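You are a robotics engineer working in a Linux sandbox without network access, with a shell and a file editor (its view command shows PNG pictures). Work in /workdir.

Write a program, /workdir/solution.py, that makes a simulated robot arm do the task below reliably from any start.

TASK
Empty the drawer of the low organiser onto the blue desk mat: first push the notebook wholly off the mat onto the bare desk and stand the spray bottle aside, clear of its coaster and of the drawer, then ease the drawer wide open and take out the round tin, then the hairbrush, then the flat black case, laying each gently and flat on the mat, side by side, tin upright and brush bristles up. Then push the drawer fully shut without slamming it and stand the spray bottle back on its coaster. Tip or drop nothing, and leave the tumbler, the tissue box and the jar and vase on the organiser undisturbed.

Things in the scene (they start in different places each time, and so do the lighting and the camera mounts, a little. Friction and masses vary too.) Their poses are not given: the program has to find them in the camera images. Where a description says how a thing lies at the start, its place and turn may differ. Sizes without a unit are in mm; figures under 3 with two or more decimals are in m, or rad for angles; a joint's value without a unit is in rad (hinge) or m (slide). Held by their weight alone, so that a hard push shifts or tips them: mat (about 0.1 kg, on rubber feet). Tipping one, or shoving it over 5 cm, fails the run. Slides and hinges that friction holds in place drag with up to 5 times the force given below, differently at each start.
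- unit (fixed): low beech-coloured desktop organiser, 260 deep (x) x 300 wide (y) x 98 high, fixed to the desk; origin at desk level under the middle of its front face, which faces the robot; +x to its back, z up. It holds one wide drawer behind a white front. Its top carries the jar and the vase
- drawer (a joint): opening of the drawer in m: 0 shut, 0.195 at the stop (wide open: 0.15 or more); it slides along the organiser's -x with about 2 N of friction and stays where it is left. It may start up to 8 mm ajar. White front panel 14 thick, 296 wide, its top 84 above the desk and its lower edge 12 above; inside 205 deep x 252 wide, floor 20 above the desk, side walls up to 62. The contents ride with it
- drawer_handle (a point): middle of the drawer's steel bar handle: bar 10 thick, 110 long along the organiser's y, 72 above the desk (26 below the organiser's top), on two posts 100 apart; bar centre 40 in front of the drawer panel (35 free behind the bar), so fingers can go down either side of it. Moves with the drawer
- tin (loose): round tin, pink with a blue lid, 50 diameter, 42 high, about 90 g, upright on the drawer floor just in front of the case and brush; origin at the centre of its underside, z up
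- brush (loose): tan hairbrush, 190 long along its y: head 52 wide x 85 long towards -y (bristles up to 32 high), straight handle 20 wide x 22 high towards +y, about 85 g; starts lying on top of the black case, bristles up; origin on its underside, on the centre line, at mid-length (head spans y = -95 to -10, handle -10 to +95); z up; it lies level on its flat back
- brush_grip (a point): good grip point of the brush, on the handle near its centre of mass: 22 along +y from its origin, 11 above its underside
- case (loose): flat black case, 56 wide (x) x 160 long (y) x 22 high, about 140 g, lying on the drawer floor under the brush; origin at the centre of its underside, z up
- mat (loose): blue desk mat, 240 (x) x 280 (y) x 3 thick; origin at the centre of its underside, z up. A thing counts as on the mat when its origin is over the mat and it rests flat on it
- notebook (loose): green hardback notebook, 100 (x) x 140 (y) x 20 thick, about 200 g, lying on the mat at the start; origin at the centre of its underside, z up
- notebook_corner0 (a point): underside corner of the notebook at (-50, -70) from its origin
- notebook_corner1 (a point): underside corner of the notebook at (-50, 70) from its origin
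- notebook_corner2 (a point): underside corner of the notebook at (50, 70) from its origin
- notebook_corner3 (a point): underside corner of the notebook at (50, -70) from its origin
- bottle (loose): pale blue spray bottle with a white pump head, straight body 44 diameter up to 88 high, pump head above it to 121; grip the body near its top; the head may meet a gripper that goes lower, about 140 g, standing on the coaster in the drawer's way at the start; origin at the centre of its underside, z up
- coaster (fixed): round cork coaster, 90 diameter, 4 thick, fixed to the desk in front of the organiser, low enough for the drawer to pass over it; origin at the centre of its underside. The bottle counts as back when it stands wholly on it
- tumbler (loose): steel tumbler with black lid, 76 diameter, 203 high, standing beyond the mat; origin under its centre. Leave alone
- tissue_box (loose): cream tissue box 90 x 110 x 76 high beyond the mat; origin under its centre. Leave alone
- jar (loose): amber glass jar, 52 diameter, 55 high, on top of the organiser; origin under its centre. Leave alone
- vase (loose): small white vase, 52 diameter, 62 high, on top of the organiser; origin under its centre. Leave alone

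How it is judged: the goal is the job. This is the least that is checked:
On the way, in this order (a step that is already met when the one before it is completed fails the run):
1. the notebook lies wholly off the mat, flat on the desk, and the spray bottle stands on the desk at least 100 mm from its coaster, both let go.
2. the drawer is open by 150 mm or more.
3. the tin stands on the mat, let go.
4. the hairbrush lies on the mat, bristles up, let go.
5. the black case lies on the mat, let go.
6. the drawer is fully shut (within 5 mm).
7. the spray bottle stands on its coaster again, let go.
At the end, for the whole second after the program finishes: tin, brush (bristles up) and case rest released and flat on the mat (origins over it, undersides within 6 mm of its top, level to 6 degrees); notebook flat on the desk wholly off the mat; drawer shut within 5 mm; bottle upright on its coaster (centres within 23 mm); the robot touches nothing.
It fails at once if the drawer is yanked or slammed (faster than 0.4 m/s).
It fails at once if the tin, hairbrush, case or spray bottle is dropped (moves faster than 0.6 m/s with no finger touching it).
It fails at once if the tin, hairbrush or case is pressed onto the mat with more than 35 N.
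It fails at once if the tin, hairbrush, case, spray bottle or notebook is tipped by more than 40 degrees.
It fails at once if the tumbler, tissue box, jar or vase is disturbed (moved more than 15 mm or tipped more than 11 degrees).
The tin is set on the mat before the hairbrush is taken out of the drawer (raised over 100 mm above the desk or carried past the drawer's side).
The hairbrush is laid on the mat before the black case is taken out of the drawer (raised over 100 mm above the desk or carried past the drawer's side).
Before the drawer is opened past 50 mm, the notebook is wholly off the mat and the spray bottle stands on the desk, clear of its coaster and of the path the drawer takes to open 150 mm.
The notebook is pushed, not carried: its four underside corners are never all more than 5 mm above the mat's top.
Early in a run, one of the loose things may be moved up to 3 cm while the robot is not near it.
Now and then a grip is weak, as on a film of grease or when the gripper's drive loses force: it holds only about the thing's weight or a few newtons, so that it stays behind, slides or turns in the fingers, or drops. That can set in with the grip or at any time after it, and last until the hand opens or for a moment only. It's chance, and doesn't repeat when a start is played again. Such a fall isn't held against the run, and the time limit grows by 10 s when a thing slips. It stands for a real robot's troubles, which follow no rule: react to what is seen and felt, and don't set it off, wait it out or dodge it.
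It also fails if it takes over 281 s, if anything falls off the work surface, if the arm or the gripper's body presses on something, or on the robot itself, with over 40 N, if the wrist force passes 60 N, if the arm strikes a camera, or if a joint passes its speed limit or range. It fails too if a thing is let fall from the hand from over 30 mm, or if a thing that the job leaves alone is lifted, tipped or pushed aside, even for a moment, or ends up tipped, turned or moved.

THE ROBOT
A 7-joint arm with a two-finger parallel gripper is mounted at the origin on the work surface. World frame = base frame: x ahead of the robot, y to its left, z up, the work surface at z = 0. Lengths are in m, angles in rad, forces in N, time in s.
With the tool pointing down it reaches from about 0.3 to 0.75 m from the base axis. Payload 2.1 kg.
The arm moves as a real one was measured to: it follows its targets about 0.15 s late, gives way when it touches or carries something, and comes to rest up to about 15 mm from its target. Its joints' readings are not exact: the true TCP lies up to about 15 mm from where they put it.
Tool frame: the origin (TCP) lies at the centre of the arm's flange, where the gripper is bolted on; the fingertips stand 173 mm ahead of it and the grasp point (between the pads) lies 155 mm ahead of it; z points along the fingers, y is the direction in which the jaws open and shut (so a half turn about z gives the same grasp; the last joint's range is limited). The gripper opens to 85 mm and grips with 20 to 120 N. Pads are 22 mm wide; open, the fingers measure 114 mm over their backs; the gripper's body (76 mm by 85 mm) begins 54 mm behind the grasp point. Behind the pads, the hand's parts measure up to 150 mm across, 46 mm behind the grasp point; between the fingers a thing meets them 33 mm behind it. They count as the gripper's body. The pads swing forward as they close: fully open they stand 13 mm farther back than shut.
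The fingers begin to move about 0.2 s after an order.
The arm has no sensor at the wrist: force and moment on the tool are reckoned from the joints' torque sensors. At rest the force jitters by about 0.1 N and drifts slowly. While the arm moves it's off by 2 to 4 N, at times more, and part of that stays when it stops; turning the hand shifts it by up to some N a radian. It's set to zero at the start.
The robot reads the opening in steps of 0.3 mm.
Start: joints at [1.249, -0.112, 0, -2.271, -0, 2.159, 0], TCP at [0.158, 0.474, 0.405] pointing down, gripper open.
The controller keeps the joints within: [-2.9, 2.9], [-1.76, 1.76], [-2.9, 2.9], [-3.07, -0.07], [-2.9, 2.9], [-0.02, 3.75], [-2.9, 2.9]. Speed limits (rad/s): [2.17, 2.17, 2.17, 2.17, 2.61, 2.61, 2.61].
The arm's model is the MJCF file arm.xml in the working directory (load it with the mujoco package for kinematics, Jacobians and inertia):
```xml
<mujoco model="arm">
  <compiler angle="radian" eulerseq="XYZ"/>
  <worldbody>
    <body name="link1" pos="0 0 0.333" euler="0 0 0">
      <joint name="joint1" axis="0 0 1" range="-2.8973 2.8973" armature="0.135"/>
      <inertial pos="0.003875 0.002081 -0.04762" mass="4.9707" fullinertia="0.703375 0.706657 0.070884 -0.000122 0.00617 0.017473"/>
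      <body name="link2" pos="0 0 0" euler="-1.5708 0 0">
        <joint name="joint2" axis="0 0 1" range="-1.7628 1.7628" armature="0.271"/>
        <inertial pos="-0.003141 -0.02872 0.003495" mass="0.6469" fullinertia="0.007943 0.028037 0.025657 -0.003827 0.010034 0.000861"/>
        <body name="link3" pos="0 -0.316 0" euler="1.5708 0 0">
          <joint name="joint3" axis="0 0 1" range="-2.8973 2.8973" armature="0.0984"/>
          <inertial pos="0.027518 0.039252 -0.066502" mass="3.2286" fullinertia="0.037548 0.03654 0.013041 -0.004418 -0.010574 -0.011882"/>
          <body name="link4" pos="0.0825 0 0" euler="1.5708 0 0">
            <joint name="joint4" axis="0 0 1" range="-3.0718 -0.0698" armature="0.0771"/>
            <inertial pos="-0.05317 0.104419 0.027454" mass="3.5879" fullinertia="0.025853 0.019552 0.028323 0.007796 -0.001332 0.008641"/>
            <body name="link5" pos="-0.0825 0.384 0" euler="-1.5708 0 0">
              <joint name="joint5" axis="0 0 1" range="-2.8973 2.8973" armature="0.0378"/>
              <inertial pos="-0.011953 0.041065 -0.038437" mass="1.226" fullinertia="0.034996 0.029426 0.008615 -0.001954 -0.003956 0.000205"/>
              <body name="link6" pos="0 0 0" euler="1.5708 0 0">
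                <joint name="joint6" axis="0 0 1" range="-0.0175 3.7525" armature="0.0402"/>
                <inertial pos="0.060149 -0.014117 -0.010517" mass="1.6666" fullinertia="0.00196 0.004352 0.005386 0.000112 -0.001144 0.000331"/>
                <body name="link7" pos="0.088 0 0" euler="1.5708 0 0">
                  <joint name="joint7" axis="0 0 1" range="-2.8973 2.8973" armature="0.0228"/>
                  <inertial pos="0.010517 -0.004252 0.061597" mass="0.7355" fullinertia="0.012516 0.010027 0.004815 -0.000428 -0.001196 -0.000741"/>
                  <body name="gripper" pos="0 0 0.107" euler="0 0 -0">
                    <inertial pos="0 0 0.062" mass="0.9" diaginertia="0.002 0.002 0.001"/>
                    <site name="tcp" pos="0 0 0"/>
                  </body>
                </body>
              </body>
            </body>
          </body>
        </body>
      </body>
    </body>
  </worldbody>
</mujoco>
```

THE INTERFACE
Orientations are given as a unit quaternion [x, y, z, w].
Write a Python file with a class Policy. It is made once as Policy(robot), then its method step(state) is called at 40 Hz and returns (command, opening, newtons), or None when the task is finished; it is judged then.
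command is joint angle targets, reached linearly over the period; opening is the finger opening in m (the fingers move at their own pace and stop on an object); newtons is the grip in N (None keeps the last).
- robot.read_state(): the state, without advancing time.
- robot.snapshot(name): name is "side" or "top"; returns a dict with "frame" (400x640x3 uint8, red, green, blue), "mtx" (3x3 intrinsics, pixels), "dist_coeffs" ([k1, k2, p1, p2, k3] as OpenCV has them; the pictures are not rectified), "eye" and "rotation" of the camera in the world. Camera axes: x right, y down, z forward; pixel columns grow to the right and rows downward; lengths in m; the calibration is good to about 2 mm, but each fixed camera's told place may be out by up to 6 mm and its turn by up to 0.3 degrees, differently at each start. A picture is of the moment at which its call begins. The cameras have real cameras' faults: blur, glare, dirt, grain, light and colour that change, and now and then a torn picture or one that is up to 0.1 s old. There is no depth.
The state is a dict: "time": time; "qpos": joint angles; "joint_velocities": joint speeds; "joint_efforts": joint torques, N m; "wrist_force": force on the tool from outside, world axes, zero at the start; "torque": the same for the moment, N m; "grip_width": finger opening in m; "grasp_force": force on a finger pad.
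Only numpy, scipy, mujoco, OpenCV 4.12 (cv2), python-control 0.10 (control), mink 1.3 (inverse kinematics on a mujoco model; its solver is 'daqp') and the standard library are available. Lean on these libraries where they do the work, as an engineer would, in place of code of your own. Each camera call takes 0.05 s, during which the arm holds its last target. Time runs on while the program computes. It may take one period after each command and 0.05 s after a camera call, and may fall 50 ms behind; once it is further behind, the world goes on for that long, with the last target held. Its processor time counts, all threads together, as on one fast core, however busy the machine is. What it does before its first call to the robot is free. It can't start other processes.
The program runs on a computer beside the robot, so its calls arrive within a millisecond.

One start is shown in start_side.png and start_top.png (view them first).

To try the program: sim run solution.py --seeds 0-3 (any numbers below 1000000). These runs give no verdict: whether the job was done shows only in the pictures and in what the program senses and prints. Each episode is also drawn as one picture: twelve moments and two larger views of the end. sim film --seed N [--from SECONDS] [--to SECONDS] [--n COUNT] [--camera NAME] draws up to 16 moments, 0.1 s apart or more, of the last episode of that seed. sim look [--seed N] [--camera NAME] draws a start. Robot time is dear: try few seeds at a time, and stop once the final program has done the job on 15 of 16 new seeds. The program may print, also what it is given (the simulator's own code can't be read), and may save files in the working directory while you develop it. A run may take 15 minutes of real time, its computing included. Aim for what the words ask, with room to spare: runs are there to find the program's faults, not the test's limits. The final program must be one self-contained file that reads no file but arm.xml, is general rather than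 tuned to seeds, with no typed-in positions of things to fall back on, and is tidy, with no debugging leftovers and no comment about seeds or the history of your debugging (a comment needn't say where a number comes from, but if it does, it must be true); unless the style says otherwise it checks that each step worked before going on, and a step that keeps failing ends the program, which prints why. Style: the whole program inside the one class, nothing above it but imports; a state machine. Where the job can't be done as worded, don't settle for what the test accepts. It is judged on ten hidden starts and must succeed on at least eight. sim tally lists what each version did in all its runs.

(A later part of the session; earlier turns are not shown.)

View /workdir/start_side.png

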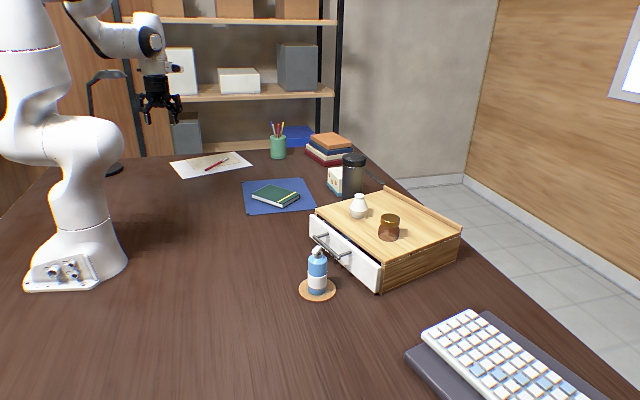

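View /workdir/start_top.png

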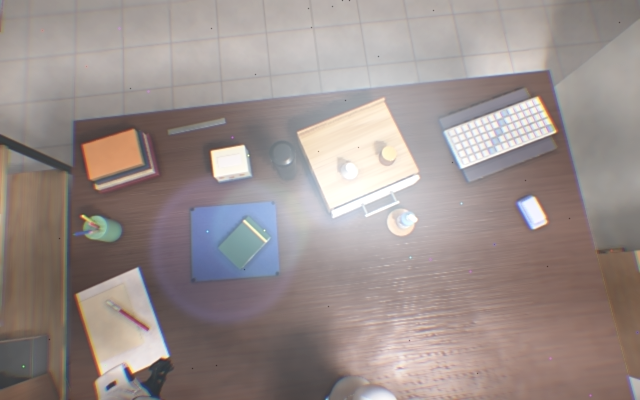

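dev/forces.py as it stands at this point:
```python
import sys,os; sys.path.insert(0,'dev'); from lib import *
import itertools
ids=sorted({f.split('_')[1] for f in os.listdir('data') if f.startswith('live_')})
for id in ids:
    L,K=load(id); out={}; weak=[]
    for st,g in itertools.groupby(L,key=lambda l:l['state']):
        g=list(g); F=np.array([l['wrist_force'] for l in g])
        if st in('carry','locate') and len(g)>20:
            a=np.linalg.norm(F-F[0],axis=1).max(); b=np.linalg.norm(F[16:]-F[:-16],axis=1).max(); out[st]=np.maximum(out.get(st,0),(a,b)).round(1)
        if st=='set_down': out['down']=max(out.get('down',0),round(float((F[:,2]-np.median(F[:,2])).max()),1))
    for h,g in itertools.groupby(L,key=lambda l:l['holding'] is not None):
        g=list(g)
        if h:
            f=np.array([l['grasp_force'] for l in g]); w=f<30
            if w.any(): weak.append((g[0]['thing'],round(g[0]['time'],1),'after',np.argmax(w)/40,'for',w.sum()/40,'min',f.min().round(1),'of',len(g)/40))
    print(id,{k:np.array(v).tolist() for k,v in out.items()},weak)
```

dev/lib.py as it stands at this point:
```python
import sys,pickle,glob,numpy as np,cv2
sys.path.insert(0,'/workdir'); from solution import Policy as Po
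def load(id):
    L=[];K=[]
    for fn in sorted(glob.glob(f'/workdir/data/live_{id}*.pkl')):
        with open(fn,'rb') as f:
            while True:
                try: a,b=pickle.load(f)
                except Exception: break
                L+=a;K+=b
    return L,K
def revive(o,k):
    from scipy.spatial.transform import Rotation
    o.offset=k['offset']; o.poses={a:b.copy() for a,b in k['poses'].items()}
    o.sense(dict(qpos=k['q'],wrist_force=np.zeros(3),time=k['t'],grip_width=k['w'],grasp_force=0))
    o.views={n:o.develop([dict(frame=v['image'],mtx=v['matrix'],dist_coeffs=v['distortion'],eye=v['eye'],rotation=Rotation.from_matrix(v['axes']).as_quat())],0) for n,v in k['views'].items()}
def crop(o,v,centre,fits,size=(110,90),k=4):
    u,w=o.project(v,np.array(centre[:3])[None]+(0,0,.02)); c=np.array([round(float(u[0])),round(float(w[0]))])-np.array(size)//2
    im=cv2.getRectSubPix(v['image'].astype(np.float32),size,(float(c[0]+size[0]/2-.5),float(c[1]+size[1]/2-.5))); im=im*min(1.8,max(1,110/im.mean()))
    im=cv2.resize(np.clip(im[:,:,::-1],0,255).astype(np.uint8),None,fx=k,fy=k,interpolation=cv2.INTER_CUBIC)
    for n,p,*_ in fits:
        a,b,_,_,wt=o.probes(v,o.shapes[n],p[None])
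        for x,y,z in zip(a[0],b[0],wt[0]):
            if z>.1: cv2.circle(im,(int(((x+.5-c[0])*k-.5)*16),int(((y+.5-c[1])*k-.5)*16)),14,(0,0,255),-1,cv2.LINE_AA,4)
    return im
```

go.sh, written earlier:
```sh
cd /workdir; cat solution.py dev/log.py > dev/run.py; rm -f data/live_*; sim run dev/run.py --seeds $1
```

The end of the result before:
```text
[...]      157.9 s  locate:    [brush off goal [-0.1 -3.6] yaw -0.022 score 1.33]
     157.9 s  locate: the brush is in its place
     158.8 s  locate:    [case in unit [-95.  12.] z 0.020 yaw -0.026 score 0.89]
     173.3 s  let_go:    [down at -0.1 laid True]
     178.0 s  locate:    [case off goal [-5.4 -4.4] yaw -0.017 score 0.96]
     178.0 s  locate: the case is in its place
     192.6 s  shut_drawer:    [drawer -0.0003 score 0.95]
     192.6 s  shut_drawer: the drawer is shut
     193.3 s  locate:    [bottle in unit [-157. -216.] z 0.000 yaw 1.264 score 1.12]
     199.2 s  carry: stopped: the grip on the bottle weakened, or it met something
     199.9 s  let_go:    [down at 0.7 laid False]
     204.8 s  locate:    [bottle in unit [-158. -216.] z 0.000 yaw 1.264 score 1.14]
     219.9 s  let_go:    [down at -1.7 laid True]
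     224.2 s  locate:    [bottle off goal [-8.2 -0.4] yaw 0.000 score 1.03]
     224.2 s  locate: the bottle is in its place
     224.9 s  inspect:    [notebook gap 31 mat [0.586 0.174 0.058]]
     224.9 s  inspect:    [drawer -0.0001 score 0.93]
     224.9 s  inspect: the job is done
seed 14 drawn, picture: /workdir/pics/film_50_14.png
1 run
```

```bash
cd /workdir && python3 dev/forces.py; python3 - <<'EOF'
import sys; sys.path.insert(0,'dev'); from lib import *
L,K=load('365880')
for t0,t1 in((134.9,136.0),(198.3,199.6)):
    for l in L:
        if t0<l['time']<t1: print(round(l['time'],3),l['state'],round(l['grasp_force'],1),round(l['grip_width']*1000,1),np.round(l['wrist_force'],1))
    print()
EOF
```

View /workdir/pics/film_50_14.png

```text
365880 {'carry': [4.5, 4.4], 'down': 11.3, 'locate': [3.1, 4.0]} [('tin', 89.9, 'after', np.float64(1.25), 'for', np.float64(0.375), 'min', np.float64(0.0), 'of', 1.625), ('brush', 122.0, 'after', np.float64(2.35), 'for', np.float64(0.325), 'min', np.float64(0.0), 'of', 2.675), ('brush', 135.4, 'after', np.float64(0.175), 'for', np.float64(0.725), 'min', np.float64(22.6), 'of', 0.9), ('bottle', 198.9, 'after', np.float64(0.175), 'for', np.float64(0.125), 'min', np.float64(6.6), 'of', 0.925)]
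134.925 grasp 0.0 49.9 [-0.2 -0.6 -0.5]
134.95 grasp 0.0 49.9 [-0.2 -0.7 -0.7]
134.975 grasp 0.0 49.9 [ 0.  -0.6 -0.9]
135.0 grasp 0.0 49.9 [ 0.2 -0.3 -0.7]
135.025 grasp 0.0 49.9 [-0.1 -0.4 -0.7]
135.05 grasp 0.0 49.9 [-0.1 -0.4 -0.6]
135.075 grasp 0.0 47.6 [-0.1 -0.2 -0.9]
135.1 grasp 0.0 44.1 [-0.1 -0.4 -0.9]
135.125 grasp 0.0 40.6 [-0.1 -0.4 -0.7]
135.15 grasp 0.0 36.8 [-0.1 -0.3 -0.9]
135.175 grasp 0.0 33.0 [-0.1 -0.4 -0.8]
135.2 grasp 0.0 29.2 [-0.2 -0.5 -0.9]
135.225 grasp 0.0 25.4 [ 0.7 -0.3 -0.3]
135.25 grasp 0.2 21.6 [ 0.  -0.2 -0.5]
135.275 grasp 43.5 19.0 [-0.7 -0.9  3.8]
135.3 grasp 42.4 19.0 [ 0.3 -0.5 -0.9]
135.325 grasp 42.4 19.0 [-0.3 -0.4 -1.3]
135.35 grasp 42.4 19.0 [-0.1 -0.6 -1.6]
135.375 grasp 42.3 19.0 [-0.2 -0.5 -1.8]
135.4 carry 42.4 19.0 [-0.1 -0.8 -1.5]
135.425 carry 42.5 19.0 [-0.2 -0.5 -1.4]
135.45 carry 42.5 19.0 [-0.1 -0.7 -1.4]
135.475 carry 42.5 19.0 [-0.4 -0.9 -0.3]
135.5 carry 42.5 19.0 [-0.3 -0.9 -0.3]
135.525 carry 42.4 19.0 [-0.1 -0.7 -0.7]
135.55 carry 41.0 19.0 [ 0.1 -0.9 -1.6]
135.575 carry 27.3 19.3 [-0.  -0.3 -2.1]
135.6 carry 24.5 19.6 [ 0.1 -0.6 -2.2]
135.625 carry 23.8 19.6 [-0.1 -0.6 -2.4]
135.65 set_down 23.3 19.6 [-0.3 -0.7 -2.4]
135.675 set_down 23.0 19.6 [ 0.1 -0.6 -2.1]
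135.7 set_down 23.0 19.6 [ 0.  -0.8 -1.1]
135.725 set_down 23.0 19.6 [-0.  -0.7 -1.5]
135.75 set_down 22.9 19.6 [-0.2 -0.6 -2.3]
135.775 set_down 22.9 19.6 [-0.2 -0.6 -2.9]
135.8 set_down 22.9 19.6 [ 0.1 -0.6 -2. ]
135.825 set_down 22.9 19.6 [-0.3 -0.6 -2.1]
135.85 set_down 22.9 19.6 [-0.5 -0.8 -2.6]
135.875 set_down 22.9 19.6 [-0.  -0.7 -1. ]
135.9 set_down 22.9 19.6 [-0.3 -0.3 -2.1]
135.925 set_down 22.9 19.6 [-0.2 -0.3 -2.3]
135.95 set_down 22.9 19.6 [-0.5 -0.2 -2.3]
135.975 set_down 22.9 19.6 [-0.3  0.  -2.2]

198.317 grasp 0.0 85.0 [ 0.4 -0.   0.6]
198.342 grasp 0.0 85.0 [ 0.7 -0.2  0.6]
198.367 grasp 0.0 85.0 [ 0.3 -0.1 -0.1]
198.392 grasp 0.0 85.0 [ 0.5 -0.1  0. ]
198.417 grasp 0.0 85.0 [ 0.7 -0.3  0.4]
198.442 grasp 0.0 85.0 [ 0.6 -0.1  0.3]
198.467 grasp 0.0 85.0 [0.5 0.1 0.1]
198.492 grasp 0.0 85.0 [ 0.6 -0.   0.1]
198.517 grasp 0.0 82.6 [ 0.6 -0.2  0.2]
198.542 grasp 0.0 79.4 [ 0.4 -0.   0.2]
198.567 grasp 0.0 76.2 [ 0.5 -0.1  0.2]
198.592 grasp 0.0 72.7 [ 0.5 -0.3  0.4]
198.617 grasp 0.0 69.2 [0.5 0.  0.1]
198.642 grasp 0.0 65.7 [ 0.6 -0.1 -0. ]
198.667 grasp 0.0 62.2 [ 0.7 -0.1  0.1]
198.692 grasp 0.0 58.7 [ 0.6 -0.2  0.5]
198.717 grasp 0.0 54.9 [0.5 0.  0.2]
198.742 grasp 0.0 51.1 [0.4 0.1 0.2]
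198.767 grasp 0.0 47.3 [ 0.6 -0.1  0.4]
198.792 grasp 9.7 43.5 [-1.5  1.4  5.9]
198.817 grasp 40.6 42.3 [ 1.9 -0.4  0.1]
198.842 grasp 40.6 42.3 [ 0.4  0.3 -0.4]
198.867 grasp 40.6 42.3 [ 0.5  0.2 -0.1]
198.892 grasp 40.6 42.3 [ 0.9 -0.1 -0.2]
198.917 grasp 40.6 42.3 [ 0.6  0.  -0.7]
198.942 carry 40.6 42.3 [ 0.4  0.1 -0.6]
198.967 carry 40.6 42.3 [ 0.3  0.1 -0.6]
198.992 carry 40.6 42.3 [ 0.2 -0.1 -0.6]
199.017 carry 40.6 42.3 [ 0.1 -0.1 -0.6]
199.042 carry 40.0 42.3 [-0.3  0.6  0.7]
199.067 carry 40.4 42.3 [ 0.7 -0.1  0.4]
199.092 carry 40.5 42.3 [0.4 0.2 0.6]
199.117 carry 15.0 43.2 [0.2 0.1 0.2]
199.142 carry 8.0 43.2 [ 0.5  0.1 -0.2]
199.167 set_down 7.5 43.2 [ 0.5 -0.1 -0.6]
199.192 set_down 7.0 43.2 [ 0.5  0.1 -0.7]
199.217 set_down 6.6 43.2 [ 0.3 -0.4 -0.5]
199.242 set_down 40.8 42.3 [-2.4  2.4 13.9]
199.267 set_down 40.6 42.3 [ 0.3 -0.3 -0.6]
199.292 set_down 40.6 42.3 [ 0.4 -0.3 -1.1]
199.317 set_down 40.6 42.3 [ 0.4  0.1 -0.8]
199.342 set_down 40.7 42.3 [ 0.2 -0.2 -0.8]
199.367 set_down 40.7 42.3 [ 0.2  0.1 -0.8]
199.392 set_down 40.7 42.3 [-0.4  0.4  1.1]
199.417 set_down 41.1 42.3 [-0.9  1.   3.4]
199.442 set_down 40.9 42.3 [-0.5  0.3  2.5]
199.467 set_down 41.0 42.3 [-0.5  0.5  2.8]
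199.492 set_down 41.0 42.3 [-0.6  0.5  2.7]
199.517 set_down 41.0 42.3 [-0.5  0.3  2.4]
199.542 set_down 41.0 42.3 [-0.5  0.6  2.6]
199.567 set_down 41.0 42.3 [-0.7  0.6  2.6]
199.592 set_down 41.0 42.3 [-0.7  0.5  2.6]
```

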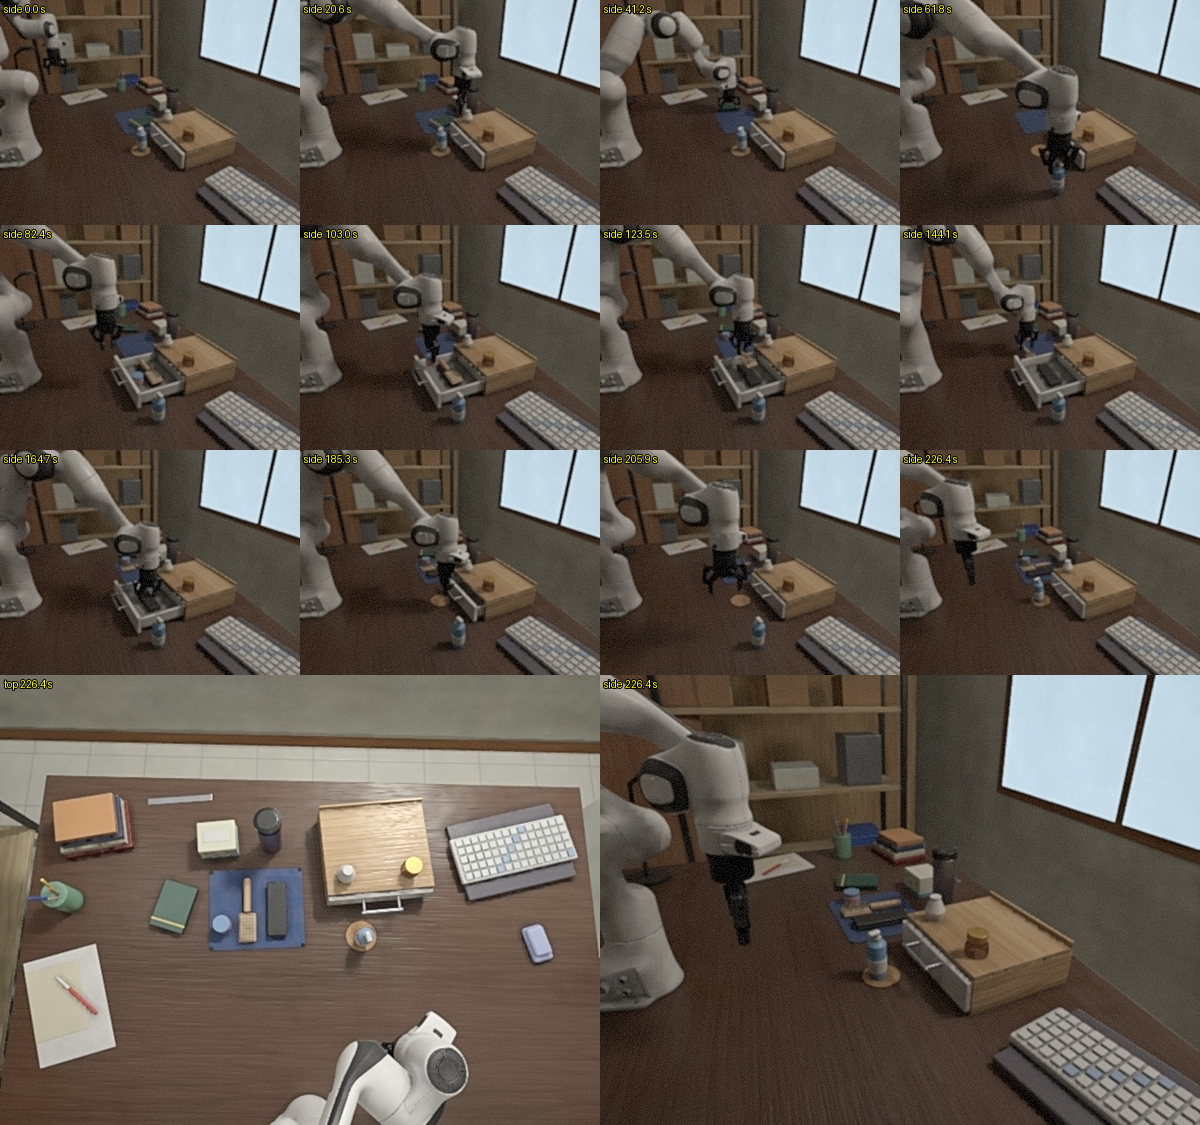

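```bash
cd /workdir && sim run solution.py --seeds 100-103
```

```text
seed 100: ran (177.22 s, 2.8 s of it while the program computed)
  peaks (forces smoothed over 0.04 s; joint_speed as a share of its limit): {'wrist_N': 21.46, 'joint_speed': 0.67}
  printed:
      45.8 s  push_notebook: the notebook is off the mat
      65.9 s  locate: the bottle is in its place
      79.3 s  open_drawer: the drawer is open by 191 mm
     100.5 s  locate: the tin is in its place
     120.7 s  locate: the brush is in its place
     140.7 s  locate: the case is in its place
     155.1 s  shut_drawer: the drawer is shut
     174.9 s  locate: the bottle is in its place
     175.6 s  inspect: the job is done
seed 101: ran (188.92 s, 2.92 s of it while the program computed)
  peaks (forces smoothed over 0.04 s; joint_speed as a share of its limit): {'wrist_N': 19.68, 'joint_speed': 0.66}
  printed:
      47.3 s  push_notebook: the notebook is off the mat
      53.6 s  carry: stopped: the grip on the bottle weakened, or it met something
      78.9 s  locate: the bottle is in its place
      92.5 s  open_drawer: the drawer is open by 194 mm
     112.2 s  locate: the tin is in its place
     131.9 s  locate: the brush is in its place
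     151.8 s  locate: the case is in its place
     166.2 s  shut_drawer: the drawer is shut
     186.7 s  locate: the bottle is in its place
     187.3 s  inspect: the job is done
seed 102: ran (173.6 s, 2.75 s of it while the program computed)
  peaks (forces smoothed over 0.04 s; joint_speed as a share of its limit): {'wrist_N': 19.33, 'joint_speed': 0.66}
  printed:
      47.1 s  push_notebook: the notebook is off the mat
      66.3 s  locate: the bottle is in its place
      79.5 s  open_drawer: the drawer is open by 193 mm
      98.8 s  locate: the tin is in its place
     118.4 s  locate: the brush is in its place
     137.8 s  locate: the case is in its place
     152.0 s  shut_drawer: the drawer is shut
     171.3 s  locate: the bottle is in its place
     172.0 s  inspect: the job is done
seed 103: ran (183.44 s, 2.84 s of it while the program computed)
  peaks (forces smoothed over 0.04 s; joint_speed as a share of its limit): {'wrist_N': 18.24, 'joint_speed': 0.66}
  printed:
      46.8 s  push_notebook: the notebook is off the mat
      67.0 s  locate: the bottle is in its place
      80.4 s  open_drawer: the drawer is open by 194 mm
     103.5 s  locate: the tin is in its place
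     125.4 s  locate: the brush is in its place
     146.6 s  locate: the case is in its place
     161.1 s  shut_drawer: the drawer is shut
     181.2 s  locate: the bottle is in its place
     181.8 s  inspect: the job is done
seed 100 drawn, picture: /workdir/pics/film_54_100.png
seed 101 drawn, picture: /workdir/pics/film_54_101.png
seed 102 drawn, picture: /workdir/pics/film_54_102.png
seed 103 drawn, picture: /workdir/pics/film_54_103.png
4 run
```

View /workdir/pics/film_54_100.png

View /workdir/pics/film_54_101.png

View /workdir/pics/film_54_102.png

View /workdir/pics/film_54_103.png

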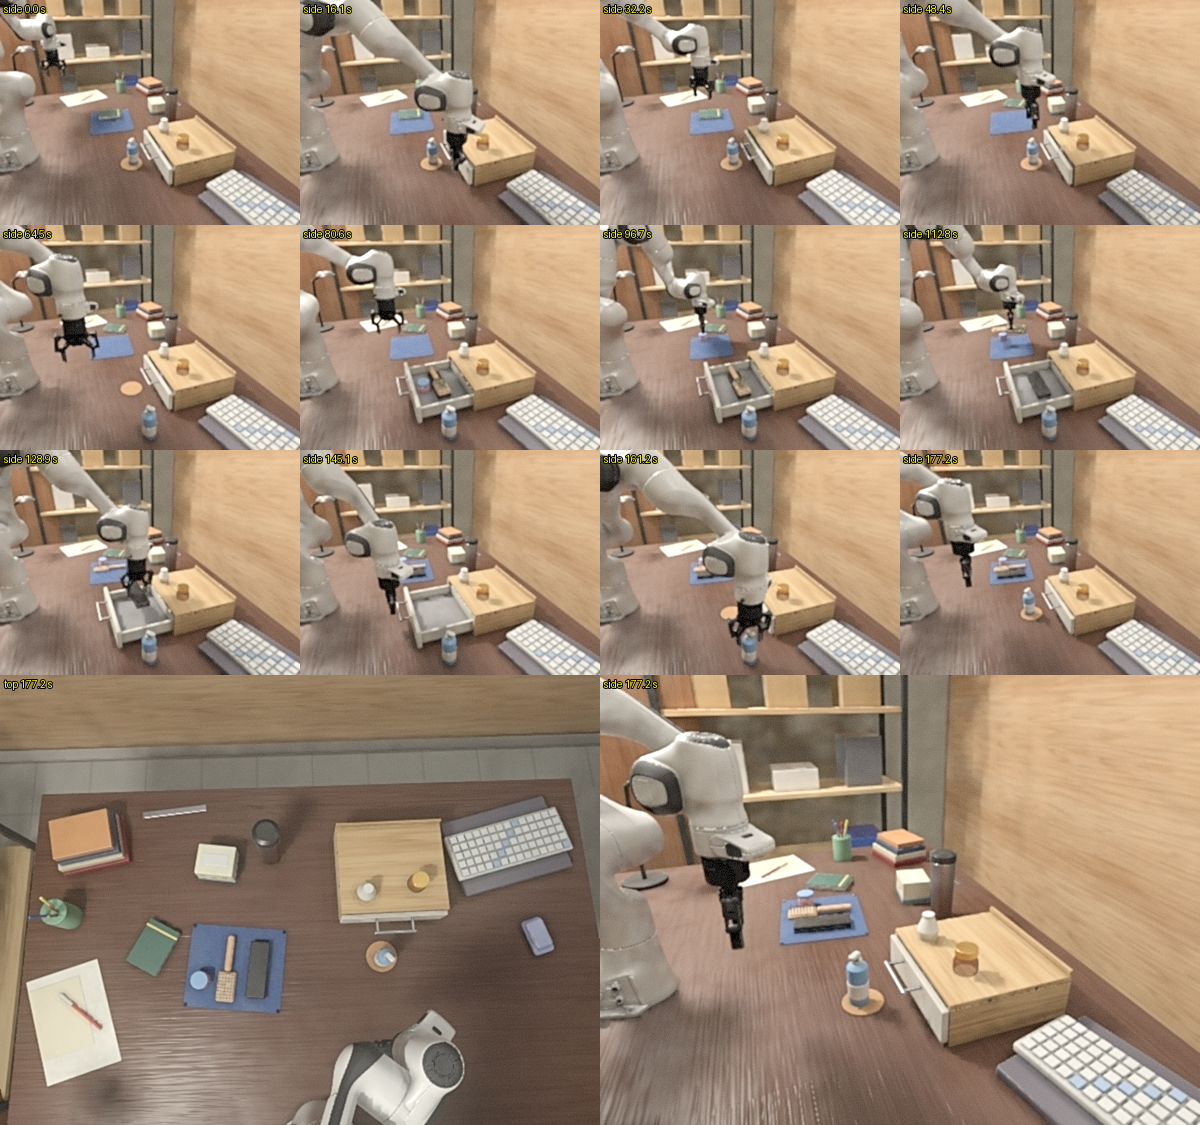

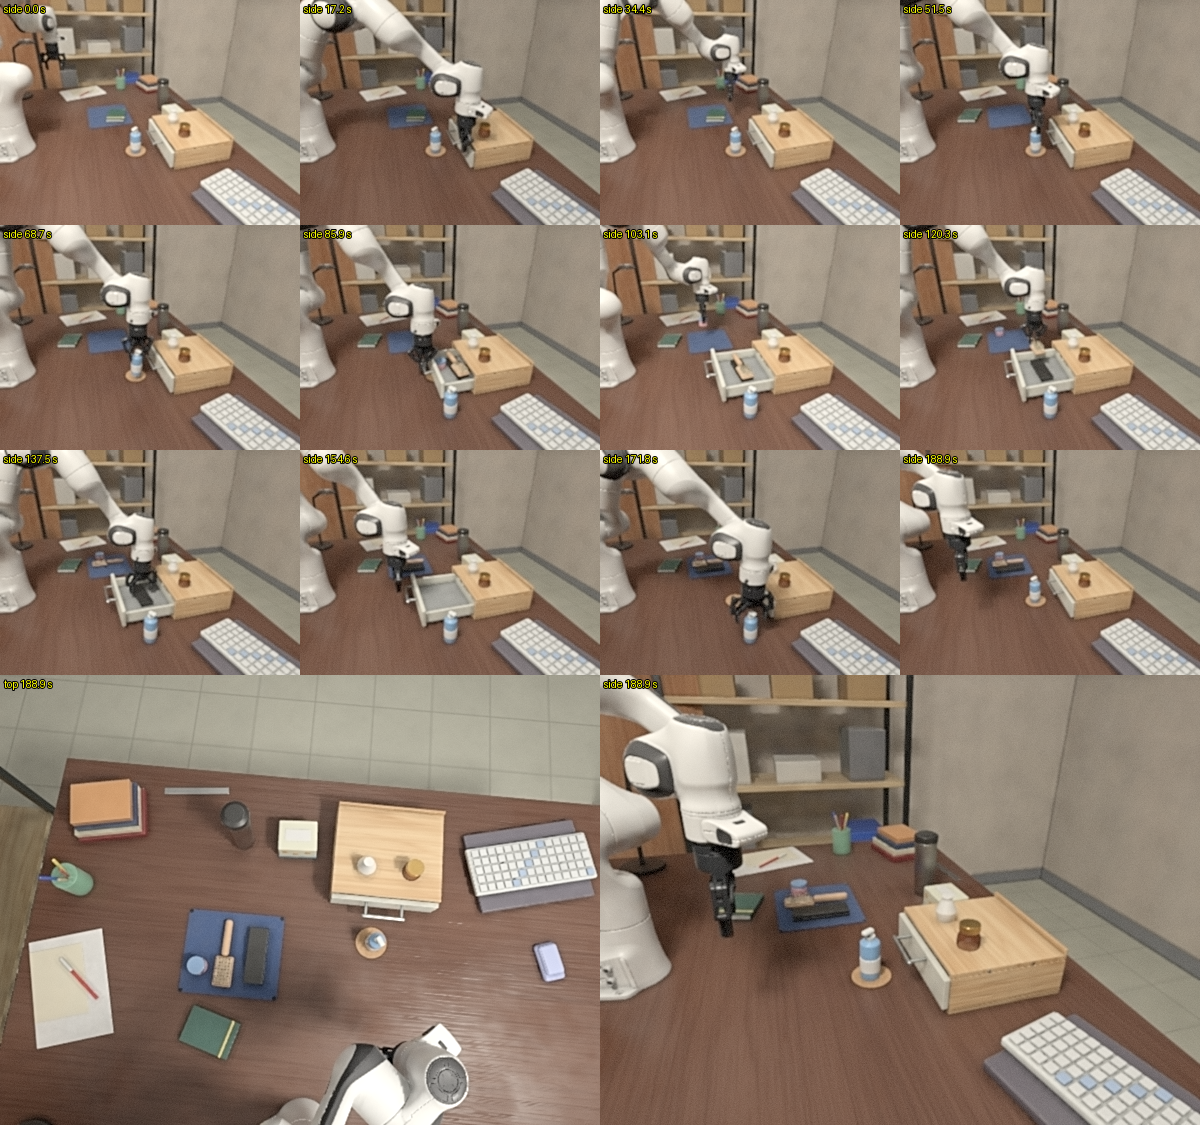

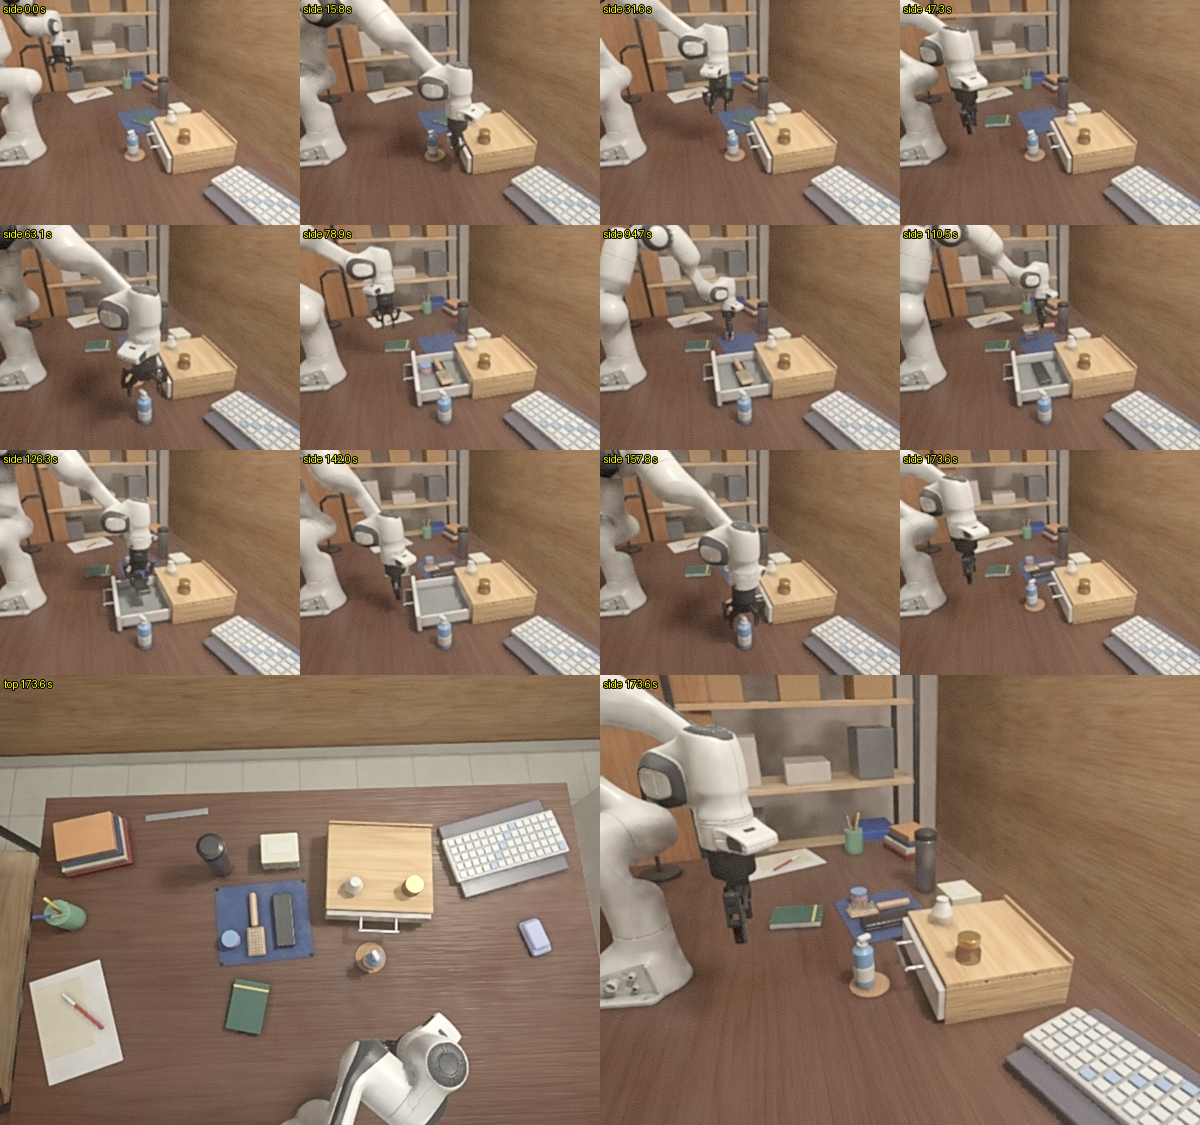

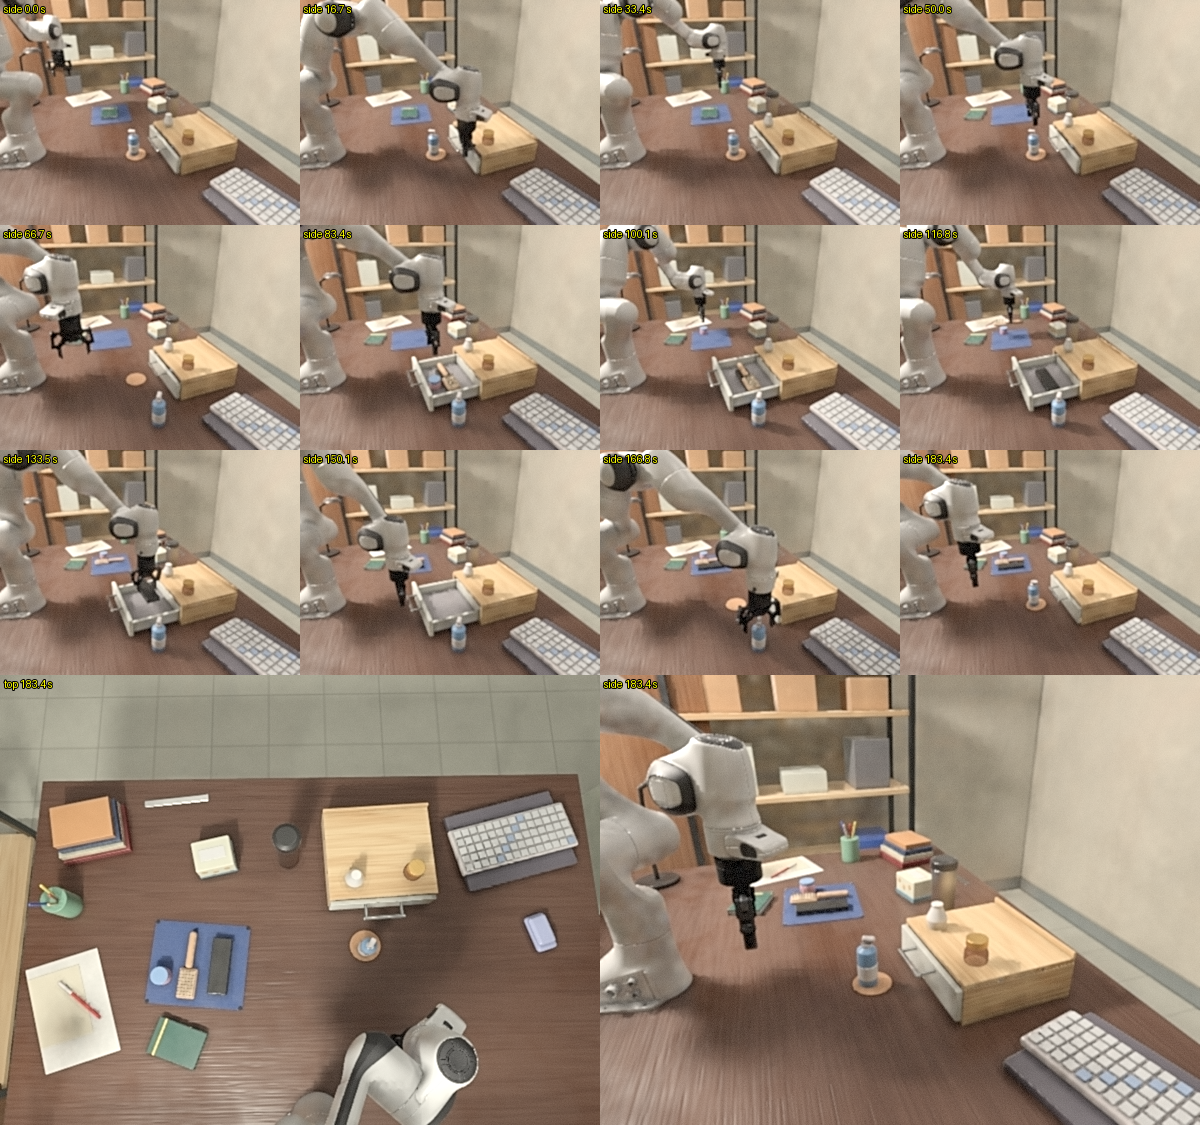

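```bash
cd /workdir && sim run solution.py --seeds 104-107
```

```text
seed 104: ran (177.36 s, 2.81 s of it while the program computed)
  peaks (forces smoothed over 0.04 s; joint_speed as a share of its limit): {'wrist_N': 17.65, 'joint_speed': 0.66}
  printed:
      47.0 s  push_notebook: the notebook is off the mat
      66.9 s  locate: the bottle is in its place
      80.3 s  open_drawer: the drawer is open by 193 mm
     100.8 s  locate: the tin is in its place
     120.2 s  locate: the brush is in its place
     140.7 s  locate: the case is in its place
     155.0 s  shut_drawer: the drawer is shut
     175.1 s  locate: the bottle is in its place
     175.8 s  inspect: the job is done
seed 105: ran (188.8 s, 3.12 s of it while the program computed)
  peaks (forces smoothed over 0.04 s; joint_speed as a share of its limit): {'wrist_N': 20.31, 'joint_speed': 0.66}
  printed:
      46.4 s  push_notebook: the notebook is off the mat
      66.0 s  locate: the bottle is in its place
      79.5 s  open_drawer: the drawer is open by 193 mm
     100.1 s  locate: the tin is in its place
     119.8 s  locate: the brush is in its place
     127.0 s  carry: stopped: the grip on the case weakened, or it met something
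     152.9 s  locate: the case is in its place
     167.0 s  shut_drawer: the drawer is shut
     186.5 s  locate: the bottle is in its place
     187.2 s  inspect: the job is done
seed 106: ran (167.05 s, 3.65 s of it while the program computed)
  peaks (forces smoothed over 0.04 s; joint_speed as a share of its limit): {'wrist_N': 19.53, 'joint_speed': 0.66}
  printed:
      47.2 s  push_notebook: the notebook is off the mat
      66.4 s  locate: the bottle is in its place
      79.9 s  open_drawer: the drawer is open by 192 mm
      85.9 s  carry: stopped: the grip on the tin weakened, or it met something
     109.7 s  locate: the tin is in its place
     116.3 s  carry: stopped: the grip on the brush weakened, or it met something
     140.5 s  locate: the brush is in its place
     143.9 s  grasp: the case has moved
     148.7 s  grasp: the case has moved
     153.5 s  grasp: the case has moved
     158.3 s  grasp: the case has moved
     163.0 s  grasp: the case has moved
     165.7 s  locate: giving up: can't get the case to its place
seed 107: ran (169.33 s, 2.81 s of it while the program computed)
  peaks (forces smoothed over 0.04 s; joint_speed as a share of its limit): {'wrist_N': 22.88, 'joint_speed': 0.66}
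  printed:
      47.5 s  push_notebook: the notebook is off the mat
      59.2 s  carry: stopped: the grip on the bottle weakened, or it met something
      65.8 s  locate: the bottle is in its place
      79.1 s  open_drawer: the drawer is open by 192 mm
      97.6 s  locate: the tin is in its place
     116.2 s  locate: the brush is in its place
     134.9 s  locate: the case is in its place
     148.8 s  shut_drawer: the drawer is shut
     167.1 s  locate: the bottle is in its place
     167.8 s  inspect: the job is done
seed 104 drawn, picture: /workdir/pics/film_58_104.png
seed 105 drawn, picture: /workdir/pics/film_58_105.png
seed 106 drawn, picture: /workdir/pics/film_58_106.png
seed 107 drawn, picture: /workdir/pics/film_58_107.png
4 run
```

```bash
cd /workdir && cat dev/log.py dev/sh.py dev/lib.py; mv data/live_* data/old4/ 2>/dev/null; bash dev/go.sh 106
```

View /workdir/pics/film_58_106.png

```text

import pickle as _pk
_Base = Policy
class Policy(_Base):
    def __init__(s, robot):
        super().__init__(robot); s._log=[]; s._looks=[]; s._id=None; s._n=0; s._m=0; s._k=0
    def look(s, *a, **k):
        super().look(*a, **k)
        if s._id is None: s._id=int(s.views['top']['eye'][0]*1e6); print('LOG',s._id)
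        s._looks.append(dict(t=s.sensed['time'],state=s.state,q=np.array(s.sensed['qpos']),w=s.sensed['grip_width'],tip=s.tip.copy(),yaw=s.target[3],offset=s.offset.copy(),fits=[],poses={k:v.copy() for k,v in s.poses.items()},
            views={n:dict(image=(v['image']+.5).astype(np.uint8),matrix=v['matrix'],distortion=v['distortion'],eye=v['eye'],axes=v['axes']) for n,v in s.views.items()}))
    def fit(s,name,*a,**k):
        r=super().fit(name,*a,**k); s._looks[-1]['fits'].append((name,r[0].copy(),float(r[1]))); return r
    def step(s, st):
        r=super().step(st)
        s._log.append(dict(st,state=s.state,target=s.target.copy(),tip=s.tip.copy(),opening=s.opening,holding=s.held_width,thing=s.thing))
        if s._id and (len(s._log)%10==0 or r is None):
            with open('/workdir/data/live_%d_%02d.pkl'%(s._id,s._n//12),'ab') as f:
                _pk.dump((s._log[s._m:],s._looks[s._n:]),f); s._n=len(s._looks); s._m=len(s._log)
        return r
    def find_drawer(s):
        r=super().find_drawer(); s.report(f'   [drawer {s.poses["unit"][4]:.4f} score {s._looks[-1]["fits"][-1][2]:.2f}]'); return r
    def notebook_is_clear(s):
        rim=s.notebook_rim(s.poses['notebook']); s.report(f'   [notebook gap {s.gap(rim,s.poses["mat"],s.MAT).min()*1e3:.0f} mat {s.poses["mat"][[0,1,3]].round(3)}]'); return super().notebook_is_clear()
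    def is_placed(s,t):
        r=super().is_placed(t); g=s.goal(t); p=s.poses[t]; f=[x for x in s._looks[-1]['fits'] if x[1][0]==p[0]][-1]
        if r:
            if s.state!='inspect': s.report(f'   [{t} off goal {np.round((p-g)[:2]*1e3,1)} yaw {0 if t in s.ROUND else p[3]-g[3]:.3f} score {f[2]:.2f}]')
        else: s.report(f'   [{t} in unit {np.round(s.local(s.poses["unit"],p)*1e3)} z {p[2]:.3f} yaw {p[3]-s.poses["unit"][3]:.3f} score {f[2]:.2f}]')
        return r
    def let_go(s):
        s.report(f'   [down at {(s.tip[2]-s.poses[s.thing][2]-getattr(s,"hang",0))*1e3:.1f} laid {s.thing in s.laid}]'); return (yield from super().let_go())
import sys; sys.path.insert(0,'dev'); from lib import *
o=Po(None); ims=[]
for a in sys.argv[1:]:
    id,t=a.split(':'); L,K=load(id); k=min(K,key=lambda k:abs(k['t']-float(t))); f=k['fits'][-1]; print(a,k['t'],[(n,p.round(3),round(s,2)) for n,p,s in k['fits']])
    ims.append(np.hstack([crop(o,v,f[1],[f],(120,100),4) for v in k['views'].values()]))
if len(ims)%2: ims.append(ims[0]*0)
cv2.imwrite('pics/z.png',np.vstack([np.hstack(ims[i:i+2]) for i in range(0,len(ims),2)]))
import sys,pickle,glob,numpy as np,cv2
sys.path.insert(0,'/workdir'); from solution import Policy as Po
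def load(id):
    L=[];K=[]
    for fn in sorted(glob.glob(f'/workdir/data/live_{id}*.pkl')):
        with open(fn,'rb') as f:
            while True:
                try: a,b=pickle.load(f)
                except Exception: break
                L+=a;K+=b
    return L,K
def revive(o,k):
    from scipy.spatial.transform import Rotation
    o.offset=k['offset']; o.poses={a:b.copy() for a,b in k['poses'].items()}
    o.sense(dict(qpos=k['q'],wrist_force=np.zeros(3),time=k['t'],grip_width=k['w'],grasp_force=0))
    o.views={n:o.develop([dict(frame=v['image'],mtx=v['matrix'],dist_coeffs=v['distortion'],eye=v['eye'],rotation=Rotation.from_matrix(v['axes']).as_quat())],0) for n,v in k['views'].items()}
def crop(o,v,centre,fits,size=(110,90),k=4):
    u,w=o.project(v,np.array(centre[:3])[None]+(0,0,.02)); c=np.array([round(float(u[0])),round(float(w[0]))])-np.array(size)//2
    im=cv2.getRectSubPix(v['image'].astype(np.float32),size,(float(c[0]+size[0]/2-.5),float(c[1]+size[1]/2-.5))); im=im*min(1.8,max(1,110/im.mean()))
    im=cv2.resize(np.clip(im[:,:,::-1],0,255).astype(np.uint8),None,fx=k,fy=k,interpolation=cv2.INTER_CUBIC)
    for n,p,*_ in fits:
        a,b,_,_,wt=o.probes(v,o.shapes[n],p[None])
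        for x,y,z in zip(a[0],b[0],wt[0]):
            if z>.1: cv2.circle(im,(int(((x+.5-c[0])*k-.5)*16),int(((y+.5-c[1])*k-.5)*16)),14,(0,0,255),-1,cv2.LINE_AA,4)
    return im
seed 106: ran (146.25 s, 3.48 s of it while the program computed)
  peaks (forces smoothed over 0.04 s; joint_speed as a share of its limit): {'wrist_N': 19.55, 'joint_speed': 0.66}
  printed:
    LOG 342115
      30.3 s  push_notebook:    [notebook gap -116 mat [0.606 0.203 0.081]]
      47.1 s  push_notebook:    [notebook gap 37 mat [0.606 0.202 0.081]]
      47.1 s  push_notebook: the notebook is off the mat
      48.0 s  locate:    [bottle in unit [-119.    2.] z 0.004 yaw 0.187 score 0.92]
      61.7 s  let_go:    [down at 0.9 laid True]
      66.3 s  locate:    [bottle off goal [-0.8  4.4] yaw 0.000 score 1.09]
      66.3 s  locate: the bottle is in its place
      79.8 s  open_drawer:    [drawer 0.1920 score 1.08]
      79.8 s  open_drawer: the drawer is open by 192 mm
      80.5 s  locate:    [tin in unit [-151.  -24.] z 0.020 yaw 0.000 score 0.94]
      94.4 s  let_go:    [down at 1.4 laid True]
      99.4 s  locate:    [tin off goal [  0.1 -10.4] yaw 0.000 score 0.93]
      99.4 s  locate: the tin is in its place
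     100.2 s  locate:    [brush in unit [-95.  -4.] z 0.042 yaw 0.040 score 1.06]
     114.5 s  let_go:    [down at 1.2 laid True]
     119.5 s  locate:    [brush off goal [-1.2 -5.7] yaw -0.012 score 1.39]
     119.5 s  locate: the brush is in its place
     120.3 s  locate:    [case in unit [-92.  -8.] z 0.020 yaw -0.037 score 1.27]
     123.0 s  grasp: the case has moved
     125.6 s  locate:    [case in unit [-92.  -8.] z 0.020 yaw -0.037 score 1.28]
     127.8 s  grasp: the case has moved
     130.4 s  locate:    [case in unit [-92.  -8.] z 0.020 yaw -0.036 score 1.27]
     132.6 s  grasp: the case has moved
     135.2 s  locate:    [case in unit [-92.  -8.] z 0.020 yaw -0.036 score 1.26]
     137.4 s  grasp: the case has moved
     140.0 s  locate:    [case in unit [-92.  -8.] z 0.020 yaw -0.036 score 1.27]
     142.2 s  grasp: the case has moved
     144.8 s  locate:    [case in unit [-92.  -8.] z 0.020 yaw -0.036 score 1.28]
     144.8 s  locate: giving up: can't get the case to its place
seed 106 drawn, picture: /workdir/pics/film_59_106.png
1 run
```

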